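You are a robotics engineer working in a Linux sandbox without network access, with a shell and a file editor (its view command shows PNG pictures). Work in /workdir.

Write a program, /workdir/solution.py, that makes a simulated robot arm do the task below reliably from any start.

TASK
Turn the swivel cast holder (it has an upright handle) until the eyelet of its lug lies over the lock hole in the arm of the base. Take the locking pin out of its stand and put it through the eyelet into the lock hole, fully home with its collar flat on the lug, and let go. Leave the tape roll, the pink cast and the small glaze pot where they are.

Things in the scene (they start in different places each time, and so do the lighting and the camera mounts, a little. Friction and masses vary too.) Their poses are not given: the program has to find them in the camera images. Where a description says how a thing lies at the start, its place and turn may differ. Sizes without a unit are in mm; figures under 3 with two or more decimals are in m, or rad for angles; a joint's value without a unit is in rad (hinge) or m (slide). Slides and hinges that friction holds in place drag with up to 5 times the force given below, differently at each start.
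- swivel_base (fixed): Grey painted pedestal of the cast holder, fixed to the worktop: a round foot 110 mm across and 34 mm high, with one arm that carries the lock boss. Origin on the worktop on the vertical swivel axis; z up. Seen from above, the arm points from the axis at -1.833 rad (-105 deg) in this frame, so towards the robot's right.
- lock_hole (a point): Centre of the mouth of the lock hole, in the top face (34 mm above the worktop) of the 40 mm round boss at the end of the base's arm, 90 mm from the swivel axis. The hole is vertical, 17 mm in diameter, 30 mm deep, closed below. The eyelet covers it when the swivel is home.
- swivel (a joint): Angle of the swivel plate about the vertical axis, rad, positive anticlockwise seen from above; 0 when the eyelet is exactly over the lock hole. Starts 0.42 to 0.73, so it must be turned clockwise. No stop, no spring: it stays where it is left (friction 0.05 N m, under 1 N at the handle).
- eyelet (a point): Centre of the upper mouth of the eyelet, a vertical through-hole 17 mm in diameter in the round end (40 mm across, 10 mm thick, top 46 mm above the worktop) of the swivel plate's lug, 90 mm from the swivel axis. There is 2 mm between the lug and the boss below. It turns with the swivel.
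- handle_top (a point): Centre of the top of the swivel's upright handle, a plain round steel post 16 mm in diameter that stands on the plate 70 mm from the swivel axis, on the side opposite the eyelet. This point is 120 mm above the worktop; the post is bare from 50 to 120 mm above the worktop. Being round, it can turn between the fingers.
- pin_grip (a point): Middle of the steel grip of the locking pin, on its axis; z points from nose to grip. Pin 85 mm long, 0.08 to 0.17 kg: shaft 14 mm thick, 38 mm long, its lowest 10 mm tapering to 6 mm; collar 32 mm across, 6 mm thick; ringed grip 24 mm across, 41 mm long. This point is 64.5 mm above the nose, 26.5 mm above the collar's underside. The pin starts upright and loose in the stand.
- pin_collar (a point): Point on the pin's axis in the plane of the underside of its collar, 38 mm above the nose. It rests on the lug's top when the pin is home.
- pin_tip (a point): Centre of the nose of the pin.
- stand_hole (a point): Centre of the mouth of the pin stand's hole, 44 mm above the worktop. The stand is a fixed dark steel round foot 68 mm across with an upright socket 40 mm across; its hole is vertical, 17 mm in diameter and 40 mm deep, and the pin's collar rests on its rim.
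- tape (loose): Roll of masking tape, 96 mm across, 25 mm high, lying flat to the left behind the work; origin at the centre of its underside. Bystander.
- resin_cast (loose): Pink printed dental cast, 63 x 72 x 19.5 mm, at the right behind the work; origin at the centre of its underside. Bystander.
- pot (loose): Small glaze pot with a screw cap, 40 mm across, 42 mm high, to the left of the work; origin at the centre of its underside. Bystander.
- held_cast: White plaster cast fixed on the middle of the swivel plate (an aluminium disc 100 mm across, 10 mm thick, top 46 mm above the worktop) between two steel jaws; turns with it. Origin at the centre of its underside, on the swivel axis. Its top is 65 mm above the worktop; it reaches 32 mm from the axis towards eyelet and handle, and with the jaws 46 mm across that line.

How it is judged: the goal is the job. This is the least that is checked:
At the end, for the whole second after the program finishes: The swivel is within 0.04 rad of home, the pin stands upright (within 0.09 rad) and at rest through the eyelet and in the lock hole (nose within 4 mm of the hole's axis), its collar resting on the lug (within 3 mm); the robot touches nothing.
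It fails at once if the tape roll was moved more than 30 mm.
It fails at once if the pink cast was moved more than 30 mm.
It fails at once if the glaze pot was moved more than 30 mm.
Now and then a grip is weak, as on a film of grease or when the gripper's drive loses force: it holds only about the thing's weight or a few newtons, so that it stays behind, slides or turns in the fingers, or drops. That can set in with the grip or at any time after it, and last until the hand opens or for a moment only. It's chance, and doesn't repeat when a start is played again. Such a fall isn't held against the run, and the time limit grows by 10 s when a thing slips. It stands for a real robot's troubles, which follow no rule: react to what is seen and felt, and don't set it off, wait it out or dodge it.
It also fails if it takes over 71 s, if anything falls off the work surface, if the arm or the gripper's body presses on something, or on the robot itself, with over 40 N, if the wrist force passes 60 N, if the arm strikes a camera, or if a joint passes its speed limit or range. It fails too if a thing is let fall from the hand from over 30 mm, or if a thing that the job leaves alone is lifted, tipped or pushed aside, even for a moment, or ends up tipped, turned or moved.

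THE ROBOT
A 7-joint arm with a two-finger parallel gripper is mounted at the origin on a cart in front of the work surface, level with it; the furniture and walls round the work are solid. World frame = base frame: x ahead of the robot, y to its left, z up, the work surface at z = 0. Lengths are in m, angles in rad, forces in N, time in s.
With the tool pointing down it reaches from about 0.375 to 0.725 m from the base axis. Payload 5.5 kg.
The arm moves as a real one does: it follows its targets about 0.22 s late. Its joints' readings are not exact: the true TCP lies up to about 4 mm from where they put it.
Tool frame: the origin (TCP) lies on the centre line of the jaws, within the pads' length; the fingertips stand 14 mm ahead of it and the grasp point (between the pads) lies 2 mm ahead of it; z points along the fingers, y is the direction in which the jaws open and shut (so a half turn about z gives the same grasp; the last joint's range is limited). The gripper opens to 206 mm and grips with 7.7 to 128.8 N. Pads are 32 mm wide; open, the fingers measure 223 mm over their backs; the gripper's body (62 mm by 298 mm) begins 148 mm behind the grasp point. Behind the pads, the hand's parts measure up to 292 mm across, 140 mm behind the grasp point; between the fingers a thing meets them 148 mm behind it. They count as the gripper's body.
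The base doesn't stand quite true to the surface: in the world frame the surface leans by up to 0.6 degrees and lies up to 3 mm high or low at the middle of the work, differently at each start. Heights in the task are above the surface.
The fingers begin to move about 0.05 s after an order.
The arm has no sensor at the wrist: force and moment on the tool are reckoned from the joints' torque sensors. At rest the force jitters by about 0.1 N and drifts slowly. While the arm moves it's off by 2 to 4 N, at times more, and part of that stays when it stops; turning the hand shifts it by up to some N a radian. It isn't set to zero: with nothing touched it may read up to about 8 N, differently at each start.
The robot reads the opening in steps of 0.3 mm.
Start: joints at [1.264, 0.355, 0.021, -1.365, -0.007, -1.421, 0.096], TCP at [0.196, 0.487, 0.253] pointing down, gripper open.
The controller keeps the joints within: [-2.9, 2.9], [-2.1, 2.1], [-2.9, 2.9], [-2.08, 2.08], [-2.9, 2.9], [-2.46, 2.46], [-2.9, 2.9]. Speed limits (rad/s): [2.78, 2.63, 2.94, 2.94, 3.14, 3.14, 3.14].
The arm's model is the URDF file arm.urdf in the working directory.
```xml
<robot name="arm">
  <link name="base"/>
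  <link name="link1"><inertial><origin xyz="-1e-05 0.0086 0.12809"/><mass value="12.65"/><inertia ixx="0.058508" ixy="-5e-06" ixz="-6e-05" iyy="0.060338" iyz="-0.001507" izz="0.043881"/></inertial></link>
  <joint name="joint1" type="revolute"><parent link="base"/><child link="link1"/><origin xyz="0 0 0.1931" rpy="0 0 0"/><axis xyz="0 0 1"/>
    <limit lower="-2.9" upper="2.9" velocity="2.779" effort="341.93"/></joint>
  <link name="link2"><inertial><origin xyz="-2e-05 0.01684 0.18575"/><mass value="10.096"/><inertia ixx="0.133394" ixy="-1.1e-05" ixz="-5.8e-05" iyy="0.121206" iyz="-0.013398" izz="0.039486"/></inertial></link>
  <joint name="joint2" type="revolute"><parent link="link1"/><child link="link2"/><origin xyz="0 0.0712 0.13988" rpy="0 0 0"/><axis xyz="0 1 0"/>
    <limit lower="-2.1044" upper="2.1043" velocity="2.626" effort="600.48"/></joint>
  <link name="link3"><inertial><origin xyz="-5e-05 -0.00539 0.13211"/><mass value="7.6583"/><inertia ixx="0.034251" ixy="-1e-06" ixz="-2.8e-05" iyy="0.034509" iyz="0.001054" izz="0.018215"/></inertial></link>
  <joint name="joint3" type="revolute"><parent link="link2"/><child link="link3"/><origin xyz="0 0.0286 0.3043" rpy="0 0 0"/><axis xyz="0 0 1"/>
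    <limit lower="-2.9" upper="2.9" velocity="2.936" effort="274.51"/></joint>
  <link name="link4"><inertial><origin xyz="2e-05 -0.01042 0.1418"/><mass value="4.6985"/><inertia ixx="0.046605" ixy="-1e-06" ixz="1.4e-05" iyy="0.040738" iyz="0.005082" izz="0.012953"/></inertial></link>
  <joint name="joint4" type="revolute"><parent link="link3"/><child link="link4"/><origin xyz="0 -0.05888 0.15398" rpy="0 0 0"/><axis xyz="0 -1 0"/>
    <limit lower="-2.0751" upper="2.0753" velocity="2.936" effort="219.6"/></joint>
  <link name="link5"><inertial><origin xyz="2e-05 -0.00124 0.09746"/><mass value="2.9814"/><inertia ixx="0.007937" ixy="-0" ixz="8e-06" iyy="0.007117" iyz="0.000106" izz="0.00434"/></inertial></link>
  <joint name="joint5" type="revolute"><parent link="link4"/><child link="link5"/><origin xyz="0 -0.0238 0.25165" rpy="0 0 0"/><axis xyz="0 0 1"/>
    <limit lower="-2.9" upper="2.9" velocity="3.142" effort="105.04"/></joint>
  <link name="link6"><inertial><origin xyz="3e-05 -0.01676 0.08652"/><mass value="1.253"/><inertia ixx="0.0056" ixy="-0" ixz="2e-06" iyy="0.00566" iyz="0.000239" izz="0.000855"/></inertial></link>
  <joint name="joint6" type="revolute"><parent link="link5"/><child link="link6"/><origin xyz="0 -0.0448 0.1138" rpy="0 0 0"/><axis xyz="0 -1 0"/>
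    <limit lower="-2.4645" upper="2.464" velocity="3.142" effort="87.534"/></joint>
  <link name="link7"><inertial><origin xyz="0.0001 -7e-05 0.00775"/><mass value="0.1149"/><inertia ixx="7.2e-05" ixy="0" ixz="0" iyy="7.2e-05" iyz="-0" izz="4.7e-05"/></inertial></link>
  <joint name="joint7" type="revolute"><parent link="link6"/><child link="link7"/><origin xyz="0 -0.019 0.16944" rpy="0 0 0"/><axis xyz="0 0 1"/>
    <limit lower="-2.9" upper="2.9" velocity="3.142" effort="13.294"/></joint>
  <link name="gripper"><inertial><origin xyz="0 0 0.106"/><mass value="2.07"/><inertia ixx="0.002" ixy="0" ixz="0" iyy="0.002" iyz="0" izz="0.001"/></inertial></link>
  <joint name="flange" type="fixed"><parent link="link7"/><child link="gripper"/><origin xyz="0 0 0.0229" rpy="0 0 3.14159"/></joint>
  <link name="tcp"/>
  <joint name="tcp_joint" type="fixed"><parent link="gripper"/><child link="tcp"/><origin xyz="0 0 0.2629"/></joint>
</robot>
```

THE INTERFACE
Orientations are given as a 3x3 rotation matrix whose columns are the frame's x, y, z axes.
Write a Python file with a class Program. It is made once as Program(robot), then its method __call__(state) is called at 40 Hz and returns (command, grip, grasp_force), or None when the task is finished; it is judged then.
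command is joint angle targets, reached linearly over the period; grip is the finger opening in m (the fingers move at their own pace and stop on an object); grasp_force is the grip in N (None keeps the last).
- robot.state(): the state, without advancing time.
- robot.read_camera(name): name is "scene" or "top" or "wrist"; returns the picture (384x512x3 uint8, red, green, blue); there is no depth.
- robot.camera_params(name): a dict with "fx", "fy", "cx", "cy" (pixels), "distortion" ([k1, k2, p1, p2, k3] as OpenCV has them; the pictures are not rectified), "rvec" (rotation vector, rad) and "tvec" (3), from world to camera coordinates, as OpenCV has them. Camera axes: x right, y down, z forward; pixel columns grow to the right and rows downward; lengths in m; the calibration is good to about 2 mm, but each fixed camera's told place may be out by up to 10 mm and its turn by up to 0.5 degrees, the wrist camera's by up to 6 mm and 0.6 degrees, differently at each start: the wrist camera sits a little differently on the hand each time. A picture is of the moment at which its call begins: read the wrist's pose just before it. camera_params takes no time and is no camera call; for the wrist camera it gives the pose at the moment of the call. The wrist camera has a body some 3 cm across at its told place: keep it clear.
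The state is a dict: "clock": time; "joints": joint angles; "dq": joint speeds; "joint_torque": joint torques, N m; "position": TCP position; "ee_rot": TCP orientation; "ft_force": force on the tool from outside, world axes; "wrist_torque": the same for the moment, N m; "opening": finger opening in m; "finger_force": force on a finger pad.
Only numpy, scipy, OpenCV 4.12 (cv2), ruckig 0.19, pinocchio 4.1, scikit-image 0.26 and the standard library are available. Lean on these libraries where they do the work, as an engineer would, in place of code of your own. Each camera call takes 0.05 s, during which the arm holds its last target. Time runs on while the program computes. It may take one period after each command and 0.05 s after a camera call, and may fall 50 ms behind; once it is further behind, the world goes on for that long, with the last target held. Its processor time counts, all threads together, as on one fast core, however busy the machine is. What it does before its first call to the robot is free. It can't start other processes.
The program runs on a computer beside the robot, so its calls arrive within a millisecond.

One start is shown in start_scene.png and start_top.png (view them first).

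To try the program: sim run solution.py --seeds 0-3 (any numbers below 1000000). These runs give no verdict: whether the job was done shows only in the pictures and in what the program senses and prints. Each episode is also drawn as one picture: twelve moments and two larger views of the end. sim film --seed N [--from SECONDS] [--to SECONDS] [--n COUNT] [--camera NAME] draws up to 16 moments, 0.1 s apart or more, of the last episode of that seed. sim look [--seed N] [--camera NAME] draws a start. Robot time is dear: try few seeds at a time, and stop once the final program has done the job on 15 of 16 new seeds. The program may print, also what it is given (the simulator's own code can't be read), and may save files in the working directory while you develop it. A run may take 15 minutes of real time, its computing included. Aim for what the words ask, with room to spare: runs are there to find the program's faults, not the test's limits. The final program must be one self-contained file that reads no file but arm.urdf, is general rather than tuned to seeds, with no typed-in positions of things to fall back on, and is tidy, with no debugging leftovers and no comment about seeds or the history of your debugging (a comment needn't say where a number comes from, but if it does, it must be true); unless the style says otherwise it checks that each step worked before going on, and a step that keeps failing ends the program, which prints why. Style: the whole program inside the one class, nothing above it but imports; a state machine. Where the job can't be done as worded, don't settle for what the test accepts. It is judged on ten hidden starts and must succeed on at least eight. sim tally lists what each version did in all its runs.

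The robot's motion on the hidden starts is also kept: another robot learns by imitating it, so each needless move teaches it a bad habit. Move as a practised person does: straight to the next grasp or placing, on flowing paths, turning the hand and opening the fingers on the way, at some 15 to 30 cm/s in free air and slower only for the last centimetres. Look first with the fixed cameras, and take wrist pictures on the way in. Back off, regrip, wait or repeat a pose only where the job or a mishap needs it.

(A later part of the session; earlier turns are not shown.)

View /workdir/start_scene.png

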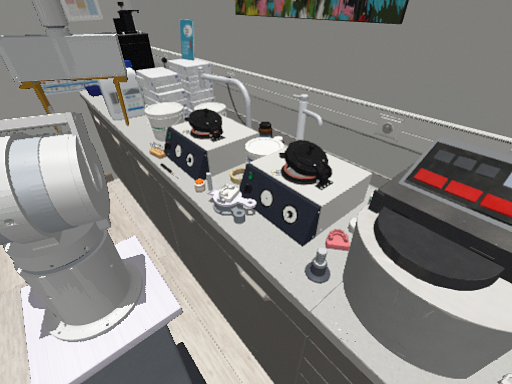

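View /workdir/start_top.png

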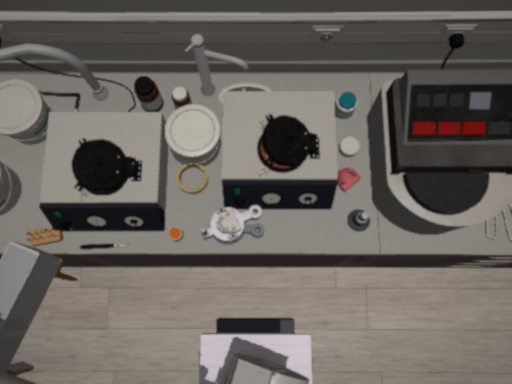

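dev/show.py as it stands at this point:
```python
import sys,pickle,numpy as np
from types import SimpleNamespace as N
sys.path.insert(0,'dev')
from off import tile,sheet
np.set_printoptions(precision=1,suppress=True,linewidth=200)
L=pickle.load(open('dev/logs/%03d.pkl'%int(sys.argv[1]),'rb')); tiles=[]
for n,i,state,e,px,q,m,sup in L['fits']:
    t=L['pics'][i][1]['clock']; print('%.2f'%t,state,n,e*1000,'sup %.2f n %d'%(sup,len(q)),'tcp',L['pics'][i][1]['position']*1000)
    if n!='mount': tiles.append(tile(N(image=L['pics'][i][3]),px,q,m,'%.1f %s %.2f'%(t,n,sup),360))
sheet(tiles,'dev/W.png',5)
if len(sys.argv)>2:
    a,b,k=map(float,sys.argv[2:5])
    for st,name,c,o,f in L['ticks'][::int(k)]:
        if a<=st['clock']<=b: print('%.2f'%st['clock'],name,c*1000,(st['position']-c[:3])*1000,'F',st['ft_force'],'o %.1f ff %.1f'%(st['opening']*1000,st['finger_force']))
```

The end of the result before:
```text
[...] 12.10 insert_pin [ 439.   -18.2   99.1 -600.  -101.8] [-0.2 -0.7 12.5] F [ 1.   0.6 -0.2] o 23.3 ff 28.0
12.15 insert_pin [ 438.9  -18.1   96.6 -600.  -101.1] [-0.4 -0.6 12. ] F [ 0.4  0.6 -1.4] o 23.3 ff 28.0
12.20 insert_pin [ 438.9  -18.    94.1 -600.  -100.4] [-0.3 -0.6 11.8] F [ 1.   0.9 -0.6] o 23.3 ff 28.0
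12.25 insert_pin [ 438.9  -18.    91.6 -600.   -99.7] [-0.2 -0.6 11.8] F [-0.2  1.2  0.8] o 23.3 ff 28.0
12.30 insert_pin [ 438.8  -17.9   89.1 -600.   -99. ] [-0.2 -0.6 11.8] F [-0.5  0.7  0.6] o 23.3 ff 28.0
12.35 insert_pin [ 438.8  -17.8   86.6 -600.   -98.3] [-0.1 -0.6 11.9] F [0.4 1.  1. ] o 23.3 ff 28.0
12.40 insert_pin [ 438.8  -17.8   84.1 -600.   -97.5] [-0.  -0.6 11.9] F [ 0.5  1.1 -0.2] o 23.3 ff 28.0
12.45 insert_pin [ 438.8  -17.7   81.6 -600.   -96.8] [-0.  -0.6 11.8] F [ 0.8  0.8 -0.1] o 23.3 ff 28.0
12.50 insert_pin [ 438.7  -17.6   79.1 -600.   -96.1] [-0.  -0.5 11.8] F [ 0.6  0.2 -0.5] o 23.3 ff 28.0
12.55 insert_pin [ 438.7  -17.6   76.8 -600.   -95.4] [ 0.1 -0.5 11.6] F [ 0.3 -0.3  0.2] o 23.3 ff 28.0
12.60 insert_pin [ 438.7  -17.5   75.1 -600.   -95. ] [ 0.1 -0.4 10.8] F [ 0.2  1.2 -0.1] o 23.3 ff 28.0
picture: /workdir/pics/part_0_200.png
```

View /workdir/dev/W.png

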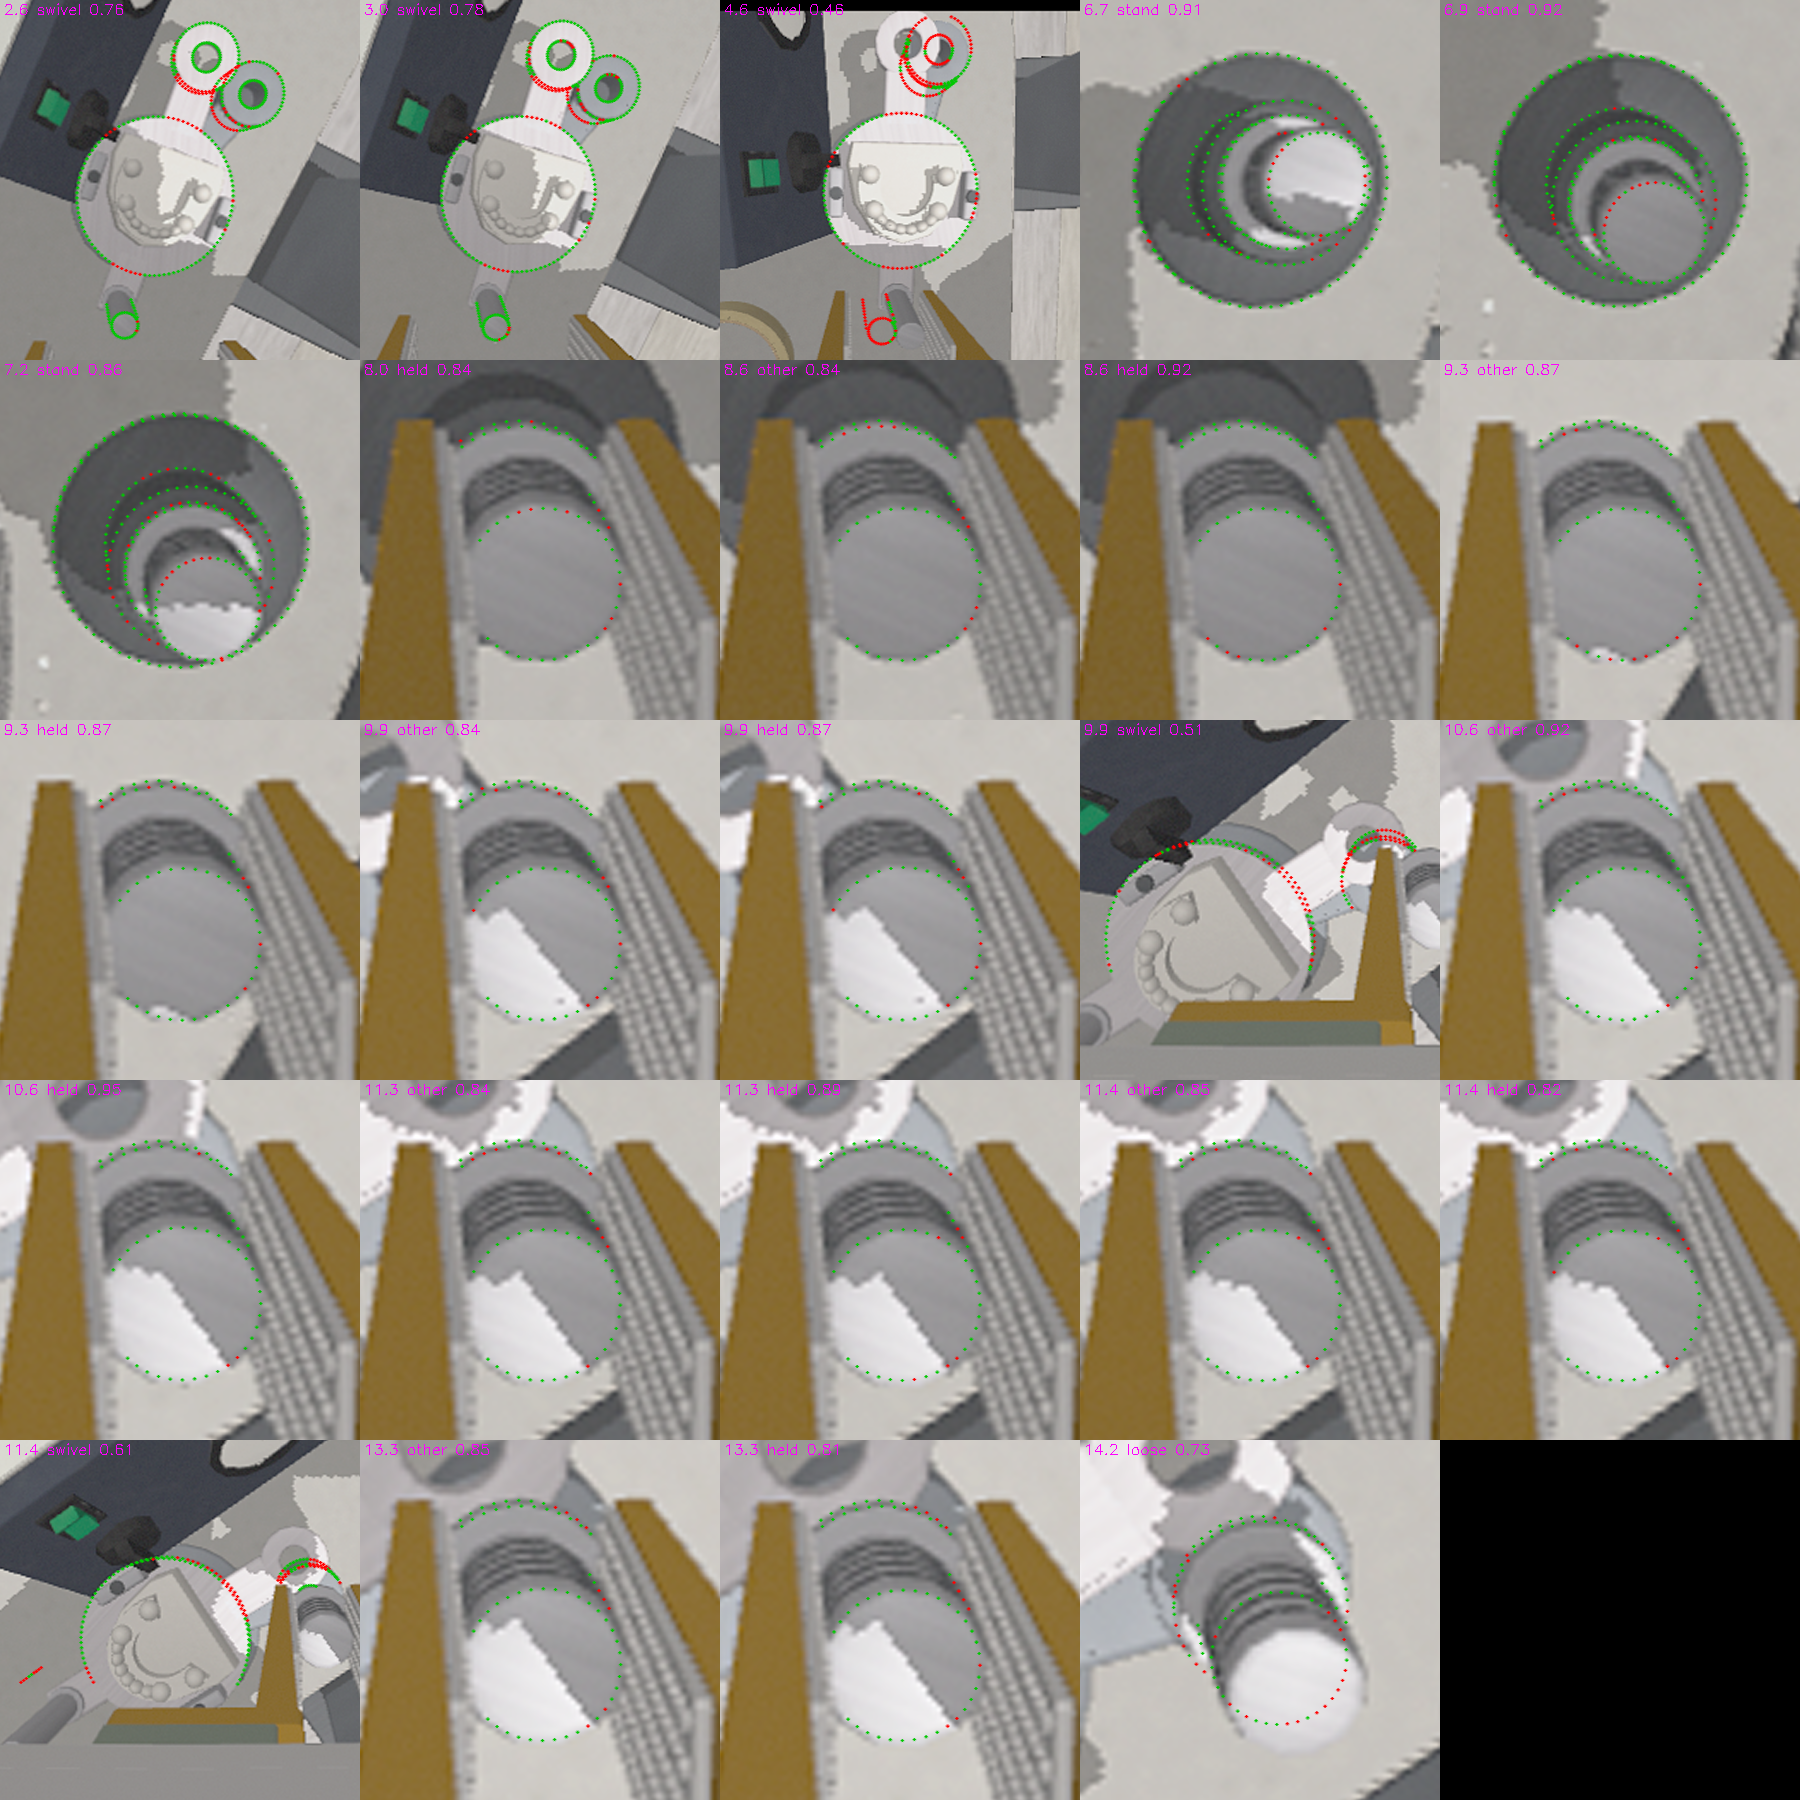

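```bash
cd /workdir; python dev/show.py 8 3.5 4.9 2 | tail -n +22; python dev/show.py 9 8.2 12.4 2
```

View /workdir/pics/part_0_200.png

View /workdir/dev/W.png

```text
11.40 carry_pin held [-0.6  0.2  0.8 94.9] sup 0.82 n 62 tcp [440.2 -18.3 127.4]
11.40 carry_pin swivel [  466.4    68.     -1.6 -1895.  -1885.4] sup 0.61 n 178 tcp [440.2 -18.3 127.4]
13.35 insert_pin other [ -0.4   0.2  -1.2 102.7] sup 0.85 n 62 tcp [438.8 -17.5  69.7]
13.35 insert_pin held [-0.7  0.3  0.7 96.5] sup 0.81 n 62 tcp [438.8 -17.5  69.7]
14.20 check_pin loose [435.2 -17.2  46.4] sup 0.73 n 102 tcp [440.2 -16.6 115.4]
3.50 reach_handle [  459.7   135.2   106.5 -1217.4     0. ] [-0.8 -1.8  4.2] F [ 0.5 -0.4 -0.5] o 34.1 ff 0.0
3.55 reach_handle [  459.7   135.2   106.5 -1217.4     0. ] [-0.7 -1.3  2.5] F [ 0.7 -0.9  0.2] o 34.1 ff 0.0
3.60 reach_handle [  459.7   135.2   106.5 -1217.4     0. ] [-0.2 -0.8  1.8] F [ 0.6 -0.9  0.4] o 34.1 ff 0.0
3.65 reach_handle [  459.7   135.2   106.5 -1217.4     0. ] [ 0.4 -0.3  1.5] F [ 0.7 -1.7 -0.3] o 28.4 ff 0.0
3.70 reach_handle [  459.7   135.2   106.5 -1217.4     0. ] [ 0.9 -0.1  1.5] F [ 0.8 -2.  -0.6] o 18.2 ff 0.0
3.75 turn_swivel [  459.8   135.2   108.  -1219.2     0. ] [ 0.9 -0.1 -0. ] F [-0.8 -2.2  3.6] o 15.8 ff 5.3
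3.80 turn_swivel [  460.7   135.3   108.  -1231.7     0. ] [-0.  -0.1 -0.1] F [-0.3 -0.8 10.3] o 15.8 ff 7.0
3.85 turn_swivel [  463.    135.4   108.  -1264.5     0. ] [-2.3 -0.3 -0.1] F [-0.3 -1.1 10.7] o 15.8 ff 7.7
3.90 turn_swivel [  466.5   135.5   108.  -1314.5     0. ] [-5.8 -0.4 -0.1] F [ 0.1 -3.  11. ] o 15.8 ff 8.0
3.95 turn_swivel [  470.5   135.5   108.  -1371.2     0. ] [-9.8 -0.2 -0.3] F [ 2.  -6.4 14.2] o 15.8 ff 8.0
4.00 turn_swivel [  474.5   135.1   108.  -1428.3     0. ] [-13.5   0.5  -0.9] F [ -0.3 -11.6  11.4] o 15.8 ff 8.0
4.05 turn_swivel [  478.4   134.6   108.  -1485.5     0. ] [-16.3   1.6  -1.5] F [ -1.8 -12.6  10. ] o 15.8 ff 8.0
4.10 turn_swivel [  482.3   133.8   108.  -1542.4     0. ] [-18.4   2.7  -1.7] F [ -3.  -11.8  11.3] o 15.8 ff 8.0
4.15 turn_swivel [  485.8   133.    108.  -1593.6     0. ] [-18.9   3.7  -1.7] F [-3.6 -7.8  7.4] o 15.8 ff 8.0
4.20 turn_swivel [  488.2   132.2   108.  -1628.8     0. ] [-17.6   4.3  -1.6] F [-4.9 -7.6  5. ] o 15.8 ff 8.0
4.25 turn_swivel [  489.1   131.9   108.  -1643.2     0. ] [-15.4   4.4  -1.8] F [-18.5  -3.   16.4] o 17.0 ff 8.3
4.30 turn_swivel [  489.3   131.9   108.  -1645.6     0. ] [-13.6   4.2  -2.1] F [-16.8  -1.6  16.5] o 20.9 ff 8.0
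4.35 turn_swivel [  489.3   131.9   108.  -1645.6     0. ] [-10.7   3.8  -2.4] F [-16.5  -1.2  13.8] o 26.6 ff 7.9
4.40 turn_swivel [  489.3   131.9   108.  -1645.6     0. ] [-7.9  3.4 -2.6] F [-16.    0.9  13.2] o 32.3 ff 7.9
4.45 turn_swivel [  489.3   131.9   108.  -1645.6     0. ] [-5.9  3.  -2.7] F [-16.8   0.4  15.3] o 36.5 ff 7.9
4.50 turn_swivel [  489.3   131.9   108.  -1645.6     0. ] [-4.9  2.7 -2.8] F [-16.8  -0.7  14.6] o 38.6 ff 7.9
4.55 turn_swivel [  489.3   131.9   108.  -1645.6     0. ] [-4.5  2.5 -2.9] F [-17.   -1.3  15. ] o 39.5 ff 7.9
4.60 turn_swivel [  489.3   131.9   108.  -1645.6     0. ] [-4.5  2.3 -2.9] F [-16.7  -1.1  15. ] o 39.5 ff 8.0
4.70 turn_swivel [  489.3   131.9   108.  -1645.6     0. ] [-4.7  2.2 -2.9] F [-16.7  -1.2  12.6] o 39.2 ff 8.0
4.75 turn_swivel [  489.3   131.9   108.  -1645.6     0. ] [-4.4  2.3 -2.8] F [1.  1.6 0.8] o 41.0 ff 0.0
4.80 turn_swivel [  489.3   131.9   108.1 -1645.6     0. ] [-3.9  2.7 -2.8] F [-0.8  1.6  0.2] o 49.3 ff 0.0
4.85 turn_swivel [  489.3   131.9   109.  -1645.6     0. ] [-3.2  3.1 -3.4] F [-0.7  1.2 -0.9] o 60.7 ff 0.0
4.90 turn_swivel [  489.3   131.9   111.3 -1645.6     0. ] [-2.2  2.9 -5.3] F [-0.5  0.8 -0.6] o 69.7 ff 0.0
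0.00 survey mount [ 0.3 -0.1 -4.  -0.5  0.2 -5.3] sup 0.99 n 112 tcp [195.4 486.9 252.1]
1.77 reach_handle mount [-0.2 -0.1 -4.  -0.8  0.3 -7.5] sup 1.00 n 112 tcp [317.7 299.1 231.2]
2.72 reach_handle swivel [  478.1    20.4    -3.6 -1822.9 -1185.4] sup 0.71 n 390 tcp [442.9 103.9 207.8]
3.07 reach_handle swivel [  477.8    20.7    -3.7 -1821.9 -1186.1] sup 0.74 n 394 tcp [453.1  95.2 176.3]
4.92 turn_swivel swivel [  477.3    21.5    -3.8 -1821.1 -1825.3] sup 0.64 n 310 tcp [494.9  88.9 103.8]
7.02 reach_pin stand [ 451.1 -313.8   -6.1   -0.    -0.4] sup 0.95 n 274 tcp [ 457.6 -224.6  159.9]
7.32 reach_pin stand [ 451.2 -313.2   -6.6   -0.    -0.2] sup 0.90 n 269 tcp [ 450.8 -286.   159.1]
7.64 reach_pin stand [ 451.4 -312.8   -7.1   -0.    -0.2] sup 0.93 n 273 tcp [ 454.5 -308.7  135.7]
8.39 grasp_pin held [ -0.8   0.1   1.2 106.6] sup 0.90 n 61 tcp [ 452.1 -313.3   64.7]
8.99 lift_pin other [ -3.5   0.2  30.3 117.6] sup 0.69 n 62 tcp [ 450.4 -312.4   87.4]
8.99 lift_pin held [ -0.7   0.1   1.2 102.3] sup 0.42 n 62 tcp [ 450.4 -312.4   87.4]
9.62 return_pin stand [ 451.4 -312.7   -7.5   -0.5   -0.7] sup 0.90 n 250 tcp [ 450.9 -312.6  123.7]
10.77 grasp_pin held [ -1.   0.   1. 104.] sup 0.75 n 61 tcp [ 451.3 -313.9   64.2]
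11.41 lift_pin other [ -3.1   0.2  25.4 117.4] sup 0.79 n 63 tcp [ 449.8 -312.6   84.4]
11.41 lift_pin held [ -1.    0.    1.  105.4] sup 0.51 n 63 tcp [ 449.8 -312.6   84.4]
12.06 return_pin stand [ 451.4 -312.5   -7.8   -0.5   -0.5] sup 0.92 n 248 tcp [ 450.4 -313.   123.1]
13.21 grasp_pin held [ -0.9   0.1   1.  104.6] sup 0.70 n 61 tcp [ 451.3 -313.6   63.9]
13.83 lift_pin other [ -0.6   0.2  -0.4 114.8] sup 0.89 n 61 tcp [ 450.8 -312.    86.7]
13.83 lift_pin held [ -0.9   0.2   0.9 110.9] sup 0.87 n 61 tcp [ 450.8 -312.    86.7]
14.68 carry_pin other [ -0.8   0.3   1.  135.2] sup 0.97 n 61 tcp [ 450.8 -212.2  125.1]
14.68 carry_pin held [ -0.8   0.3   1.  128.2] sup 0.93 n 61 tcp [ 450.8 -212.2  125.1]
15.23 carry_pin other [ -0.8   0.3   0.8 133.9] sup 0.97 n 60 tcp [452.3 -85.6 126.4]
15.23 carry_pin held [ -0.8   0.3   1.  131.7] sup 0.97 n 60 tcp [452.3 -85.6 126.4]
15.23 carry_pin swivel [  476.9    22.4    -3.7 -1821.5 -1825.7] sup 0.52 n 178 tcp [452.3 -85.6 126.4]
17.21 insert_pin other [ -0.8   0.3   0.8 149.2] sup 0.90 n 60 tcp [455.4 -64.8  67.3]
17.21 insert_pin held [ -0.8   0.3   1.  142.4] sup 0.93 n 60 tcp [455.4 -64.8  67.3]
18.06 check_pin loose [456.5 -65.7  40.9] sup 0.99 n 100 tcp [456.7 -64.2 113.2]
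8.24 grasp_pin [  451.4  -313.     63.4 -1220.   -100. ] [-0.7  0.6  1.9] F [ 1.7 -1.9  3. ] o 41.9 ff 0.0
8.29 grasp_pin [  451.4  -313.     63.4 -1220.   -100. ] [-0.3  0.2  1.4] F [ 1.2 -1.8  2.9] o 40.1 ff 0.0
8.34 grasp_pin [  451.4  -313.     63.4 -1220.   -100. ] [ 0.3 -0.2  1.4] F [ 1.7 -1.6  2.8] o 31.7 ff 0.0
8.39 lift_pin [  451.4  -313.     64.8 -1220.   -100. ] [ 0.6 -0.4 -0. ] F [ 0.5 -0.7  4. ] o 23.3 ff 28.0
8.49 lift_pin [  451.4  -313.     65.2 -1220.   -100. ] [ 0.8 -0.5 -0.5] F [ 0.8  0.5 12.8] o 23.3 ff 28.0
8.54 lift_pin [  451.4  -313.     66.7 -1220.   -100. ] [ 0.8 -0.5 -2. ] F [ 0.9  0.7 14.5] o 23.3 ff 28.0
8.59 lift_pin [  451.4  -313.     70.1 -1220.   -100. ] [ 0.8 -0.4 -5.4] F [ 0.9 -0.1  3.2] o 23.6 ff 20.8
8.64 lift_pin [  451.4  -313.     75.2 -1220.   -100. ] [  0.8  -0.4 -10.5] F [ 1.4 -1.3  2.8] o 23.6 ff 8.2
8.69 lift_pin [  451.4  -313.     81.4 -1220.   -100. ] [  0.8  -0.4 -16.7] F [ 1.4 -1.3  2.8] o 23.6 ff 7.3
8.74 lift_pin [  451.4  -313.     87.8 -1220.   -100. ] [  0.4  -0.  -23.2] F [ 2.6 -2.6  1.9] o 23.6 ff 7.1
8.79 lift_pin [  451.4  -313.     94.3 -1220.   -100. ] [ -1.1   1.9 -29.2] F [ 3.1 -3.4 -1.4] o 23.9 ff 7.1
8.84 lift_pin [  451.4  -313.    100.8 -1220.   -100. ] [ -2.1   3.7 -33.2] F [ 3.2 -1.1 -3.3] o 23.9 ff 7.1
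8.89 lift_pin [  451.4  -313.    107.3 -1220.   -100. ] [ -2.3   3.6 -34.7] F [ 3.1 -1.6 -2.8] o 23.9 ff 7.1
8.94 lift_pin [  451.4  -313.    113.6 -1220.   -100. ] [ -1.8   2.2 -34.1] F [ 4.3 -1.9 -3.8] o 23.9 ff 7.2
8.99 return_pin [  451.4  -313.    118.9 -1220.   -100. ] [ -1.    0.6 -31.5] F [ 2.1 -2.  -1.3] o 23.6 ff 7.1
9.09 return_pin [  451.4  -313.    122.5 -1220.   -100. ] [  0.4  -1.3 -19.8] F [ 2.4 -2.2 -1.5] o 12.9 ff 0.0
9.14 return_pin [  451.4  -313.    124.2 -1220.   -100. ] [  1.2  -1.6 -15.4] F [ 0.9 -1.6 -1. ] o 4.5 ff 0.0
9.19 return_pin [  451.4  -313.    124.7 -1220.   -100. ] [  1.6  -1.4 -11.3] F [ 0.8 -2.4 -0.4] o 1.5 ff 0.0
9.24 return_pin [  451.4  -313.    124.7 -1220.   -100. ] [ 1.4 -0.8 -7.8] F [ 1.4 -3.  -0.4] o 0.6 ff 0.0
9.29 return_pin [  451.4  -313.    124.7 -1220.   -100. ] [ 1.1 -0.3 -5.3] F [ 1.8 -2.7  0.6] o 0.6 ff 0.0
9.34 return_pin [  451.4  -313.    124.7 -1220.   -100. ] [ 0.9  0.  -3.5] F [ 1.1 -1.8  0.1] o 0.6 ff 0.0
9.39 return_pin [  451.4  -313.    124.7 -1220.   -100. ] [ 0.6  0.2 -2.3] F [ 2.4 -1.3 -0. ] o 0.6 ff 0.0
9.44 return_pin [  451.4  -313.    124.7 -1220.   -100. ] [ 0.3  0.2 -1.7] F [ 2.5 -1.7 -0.3] o 2.4 ff 0.0
9.49 return_pin [  451.4  -313.    124.7 -1220.   -100. ] [ 0.   0.3 -1.4] F [ 3.  -1.8 -0.4] o 10.8 ff 0.0
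9.54 return_pin [  451.4  -313.    124.7 -1220.   -100. ] [-0.3  0.3 -1.2] F [ 3.3 -1.8 -0.2] o 22.1 ff 0.0
9.59 return_pin [  451.4  -313.    124.7 -1220.   -100. ] [-0.4  0.3 -1.1] F [ 3.3 -1.8 -0. ] o 34.4 ff 0.0
9.69 grasp_pin [  451.4  -313.    124.6 -1220.   -100. ] [-0.5  0.3 -0.7] F [ 3.6 -2.  -0. ] o 48.1 ff 0.0
9.74 grasp_pin [  451.4  -313.    123.7 -1220.   -100. ] [-0.4  0.2  0.4] F [ 3.3 -2.1 -0.7] o 47.5 ff 0.0
9.79 grasp_pin [  451.4  -313.    121.4 -1220.   -100. ] [-0.2  0.1  2.9] F [ 2.8 -2.  -0.8] o 44.0 ff 0.0
9.84 grasp_pin [  451.4  -313.    117.1 -1220.   -100. ] [-0.2  0.1  7.2] F [ 3.  -1.9 -0.6] o 42.8 ff 0.0
9.89 grasp_pin [  451.3  -313.    111.7 -1220.   -100. ] [-0.1  0.2 12.7] F [ 3.2 -2.1 -0.8] o 42.2 ff 0.0
9.94 grasp_pin [  451.3  -313.1   105.7 -1220.   -100. ] [-0.1  0.2 18.6] F [ 3.2 -2.  -0.8] o 42.2 ff 0.0
9.99 grasp_pin [  451.2  -313.1    99.7 -1220.   -100. ] [ 0.6 -0.4 24.6] F [ 2.9 -0.7  1. ] o 42.2 ff 0.0
10.04 grasp_pin [  451.2  -313.2    93.7 -1220.   -100. ] [ 1.9 -2.3 29.5] F [ 2.8 -0.9  2.4] o 42.2 ff 0.0
10.09 grasp_pin [  451.1  -313.2    87.7 -1220.   -100. ] [ 2.4 -3.5 32.3] F [ 3.9 -1.8  3.9] o 41.9 ff 0.0
10.14 grasp_pin [  451.1  -313.2    81.7 -1220.   -100. ] [ 2.2 -3.1 33. ] F [ 3.6 -3.1  3.6] o 41.9 ff 0.0
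10.19 grasp_pin [  451.   -313.3    75.8 -1220.   -100. ] [ 1.5 -1.6 32.1] F [ 3.1 -1.9  1.5] o 41.9 ff 0.0
10.24 grasp_pin [  451.   -313.3    70.3 -1220.   -100. ] [ 0.8  0.  30. ] F [ 1.1 -1.   2.5] o 41.9 ff 0.0
10.29 grasp_pin [  450.9  -313.4    66.2 -1220.   -100. ] [ 0.2  1.2 26.7] F [1.3 0.  2.4] o 41.9 ff 0.0
10.34 grasp_pin [  450.9  -313.4    63.9 -1220.   -100. ] [-0.   1.6 22.1] F [ 1.3 -1.1  1.9] o 41.9 ff 0.0
10.39 grasp_pin [  450.9  -313.4    63.1 -1220.   -100. ] [-0.2  1.6 16.7] F [ 1.3 -0.9  0.9] o 41.9 ff 0.0
10.44 grasp_pin [  450.9  -313.4    63.  -1220.   -100. ] [-0.5  1.3 11.4] F [ 0.7 -2.8  1.2] o 41.9 ff 0.0
10.49 grasp_pin [  450.9  -313.4    63.  -1220.   -100. ] [-0.9  0.9  7.2] F [ 2.  -1.7  2.2] o 41.9 ff 0.0
10.54 grasp_pin [  450.9  -313.4    63.  -1220.   -100. ] [-1.2  0.6  4.2] F [ 2.5 -1.2  2.5] o 41.9 ff 0.0
10.59 grasp_pin [  450.9  -313.4    63.  -1220.   -100. ] [-1.2  0.3  2.4] F [ 2.1 -1.   2.6] o 41.9 ff 0.0
10.64 grasp_pin [  450.9  -313.4    63.  -1220.   -100. ] [-0.9 -0.   1.5] F [ 2.3 -0.8  2.6] o 41.9 ff 0.0
10.69 grasp_pin [  450.9  -313.4    63.  -1220.   -100. ] [-0.4 -0.3  1.3] F [ 1.9 -1.4  3. ] o 36.5 ff 0.0
10.74 grasp_pin [  450.9  -313.4    63.  -1220.   -100. ] [ 0.1 -0.5  1.2] F [ 2.  -0.9  3. ] o 26.3 ff 0.0
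10.84 lift_pin [  450.9  -313.4    64.3 -1220.   -100. ] [ 0.6 -0.5 -0.2] F [ 1.1 -0.3  6.8] o 23.3 ff 28.0
10.89 lift_pin [  450.9  -313.4    65.2 -1220.   -100. ] [ 0.6 -0.5 -1.1] F [ 2.   1.2 11.5] o 23.3 ff 28.0
10.94 lift_pin [  450.9  -313.4    67.5 -1220.   -100. ] [ 0.6 -0.5 -3.5] F [ 2.3  1.3 11.9] o 23.3 ff 28.0
10.99 lift_pin [  450.9  -313.4    71.9 -1220.   -100. ] [ 0.6 -0.5 -7.8] F [ 2.6 -0.9  2.1] o 23.6 ff 8.7
11.11 lift_pin [  450.9  -313.4    77.6 -1220.   -100. ] [  0.5  -0.4 -13.6] F [ 3.8 -1.5  2.4] o 23.9 ff 4.7
11.16 lift_pin [  450.9  -313.4    84.  -1220.   -100. ] [ -0.6   0.6 -20. ] F [ 4.8 -1.8  1. ] o 23.9 ff 4.7
11.21 lift_pin [  450.9  -313.4    90.5 -1220.   -100. ] [ -1.5   2.1 -25.7] F [ 5.7 -2.4 -1.5] o 23.9 ff 4.6
11.26 lift_pin [  450.9  -313.4    97.  -1220.   -100. ] [ -1.8   3.2 -30. ] F [ 4.8 -1.3 -2.9] o 23.9 ff 4.7
11.31 lift_pin [  450.9  -313.4   103.5 -1220.   -100. ] [ -1.9   3.1 -32.2] F [ 4.  -0.9 -2.8] o 23.9 ff 4.7
11.36 lift_pin [  450.9  -313.4   110.  -1220.   -100. ] [ -1.6   2.  -32.6] F [ 1.7 -0.9 -2.4] o 23.9 ff 4.7
11.41 return_pin [  450.9  -313.4   115.8 -1220.   -100. ] [ -1.1   0.7 -31.4] F [ 3.5 -0.5 -1.3] o 23.9 ff 4.7
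11.51 return_pin [  450.9  -313.4   120.4 -1220.   -100. ] [  0.1  -1.  -21.3] F [ 1.5 -0.4 -0.5] o 22.4 ff 0.8
11.56 return_pin [  450.9  -313.4   123.  -1220.   -100. ] [  0.9  -1.4 -17.8] F [ 1.8 -1.1  0.9] o 8.1 ff 0.0
11.61 return_pin [  450.9  -313.4   124.  -1220.   -100. ] [  1.4  -1.2 -13.9] F [ 2.5 -2.5  0.1] o 3.0 ff 0.0
11.66 return_pin [  450.9  -313.4   124.2 -1220.   -100. ] [  1.3  -0.7 -10.2] F [ 2.8 -2.8 -1.3] o 0.9 ff 0.0
11.71 return_pin [  450.9  -313.4   124.2 -1220.   -100. ] [ 1.  -0.2 -7. ] F [ 3.  -2.5 -1.5] o 0.6 ff 0.0
11.76 return_pin [  450.9  -313.4   124.2 -1220.   -100. ] [ 0.9 -0.  -4.5] F [ 3.6 -2.  -0.1] o 0.6 ff 0.0
11.81 return_pin [  450.9  -313.4   124.2 -1220.   -100. ] [ 0.8  0.  -2.8] F [ 3.3 -1.5 -0.4] o 0.6 ff 0.0
11.86 return_pin [  450.9  -313.4   124.2 -1220.   -100. ] [ 0.6  0.  -1.8] F [ 3.2 -1.6 -1.3] o 0.6 ff 0.0
11.91 return_pin [  450.9  -313.4   124.2 -1220.   -100. ] [ 0.3  0.1 -1.3] F [ 3.4 -2.  -0.8] o 6.0 ff 0.0
11.96 return_pin [  450.9  -313.4   124.2 -1220.   -100. ] [-0.1  0.2 -1.2] F [ 3.  -1.5 -1.3] o 16.1 ff 0.0
12.01 return_pin [  450.9  -313.4   124.2 -1220.   -100. ] [-0.3  0.3 -1.1] F [ 2.8 -1.2 -1.1] o 28.1 ff 0.0
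12.06 grasp_pin [  450.9  -313.4   124.1 -1220.   -100. ] [-0.5  0.3 -1. ] F [ 3.  -0.8 -1.3] o 40.4 ff 0.0
12.16 grasp_pin [  450.9  -313.4   123.7 -1220.   -100. ] [-0.5  0.2 -0.3] F [ 3.2 -0.7 -1. ] o 48.7 ff 0.0
12.21 grasp_pin [  450.9  -313.4   122.2 -1220.   -100. ] [-0.4  0.1  1.4] F [ 3.5 -0.6 -0.9] o 45.1 ff 0.0
12.26 grasp_pin [  450.9  -313.3   118.9 -1220.   -100. ] [-0.3  0.   4.9] F [ 3.6 -0.6 -1.5] o 43.1 ff 0.0
12.31 grasp_pin [  450.9  -313.3   113.9 -1220.   -100. ] [-0.2  0.   9.8] F [ 3.6 -0.4 -1.5] o 42.5 ff 0.0
12.36 grasp_pin [  450.9  -313.3   108.1 -1220.   -100. ] [-0.3 -0.  15.6] F [ 3.7 -0.5 -1.4] o 42.2 ff 0.0
```

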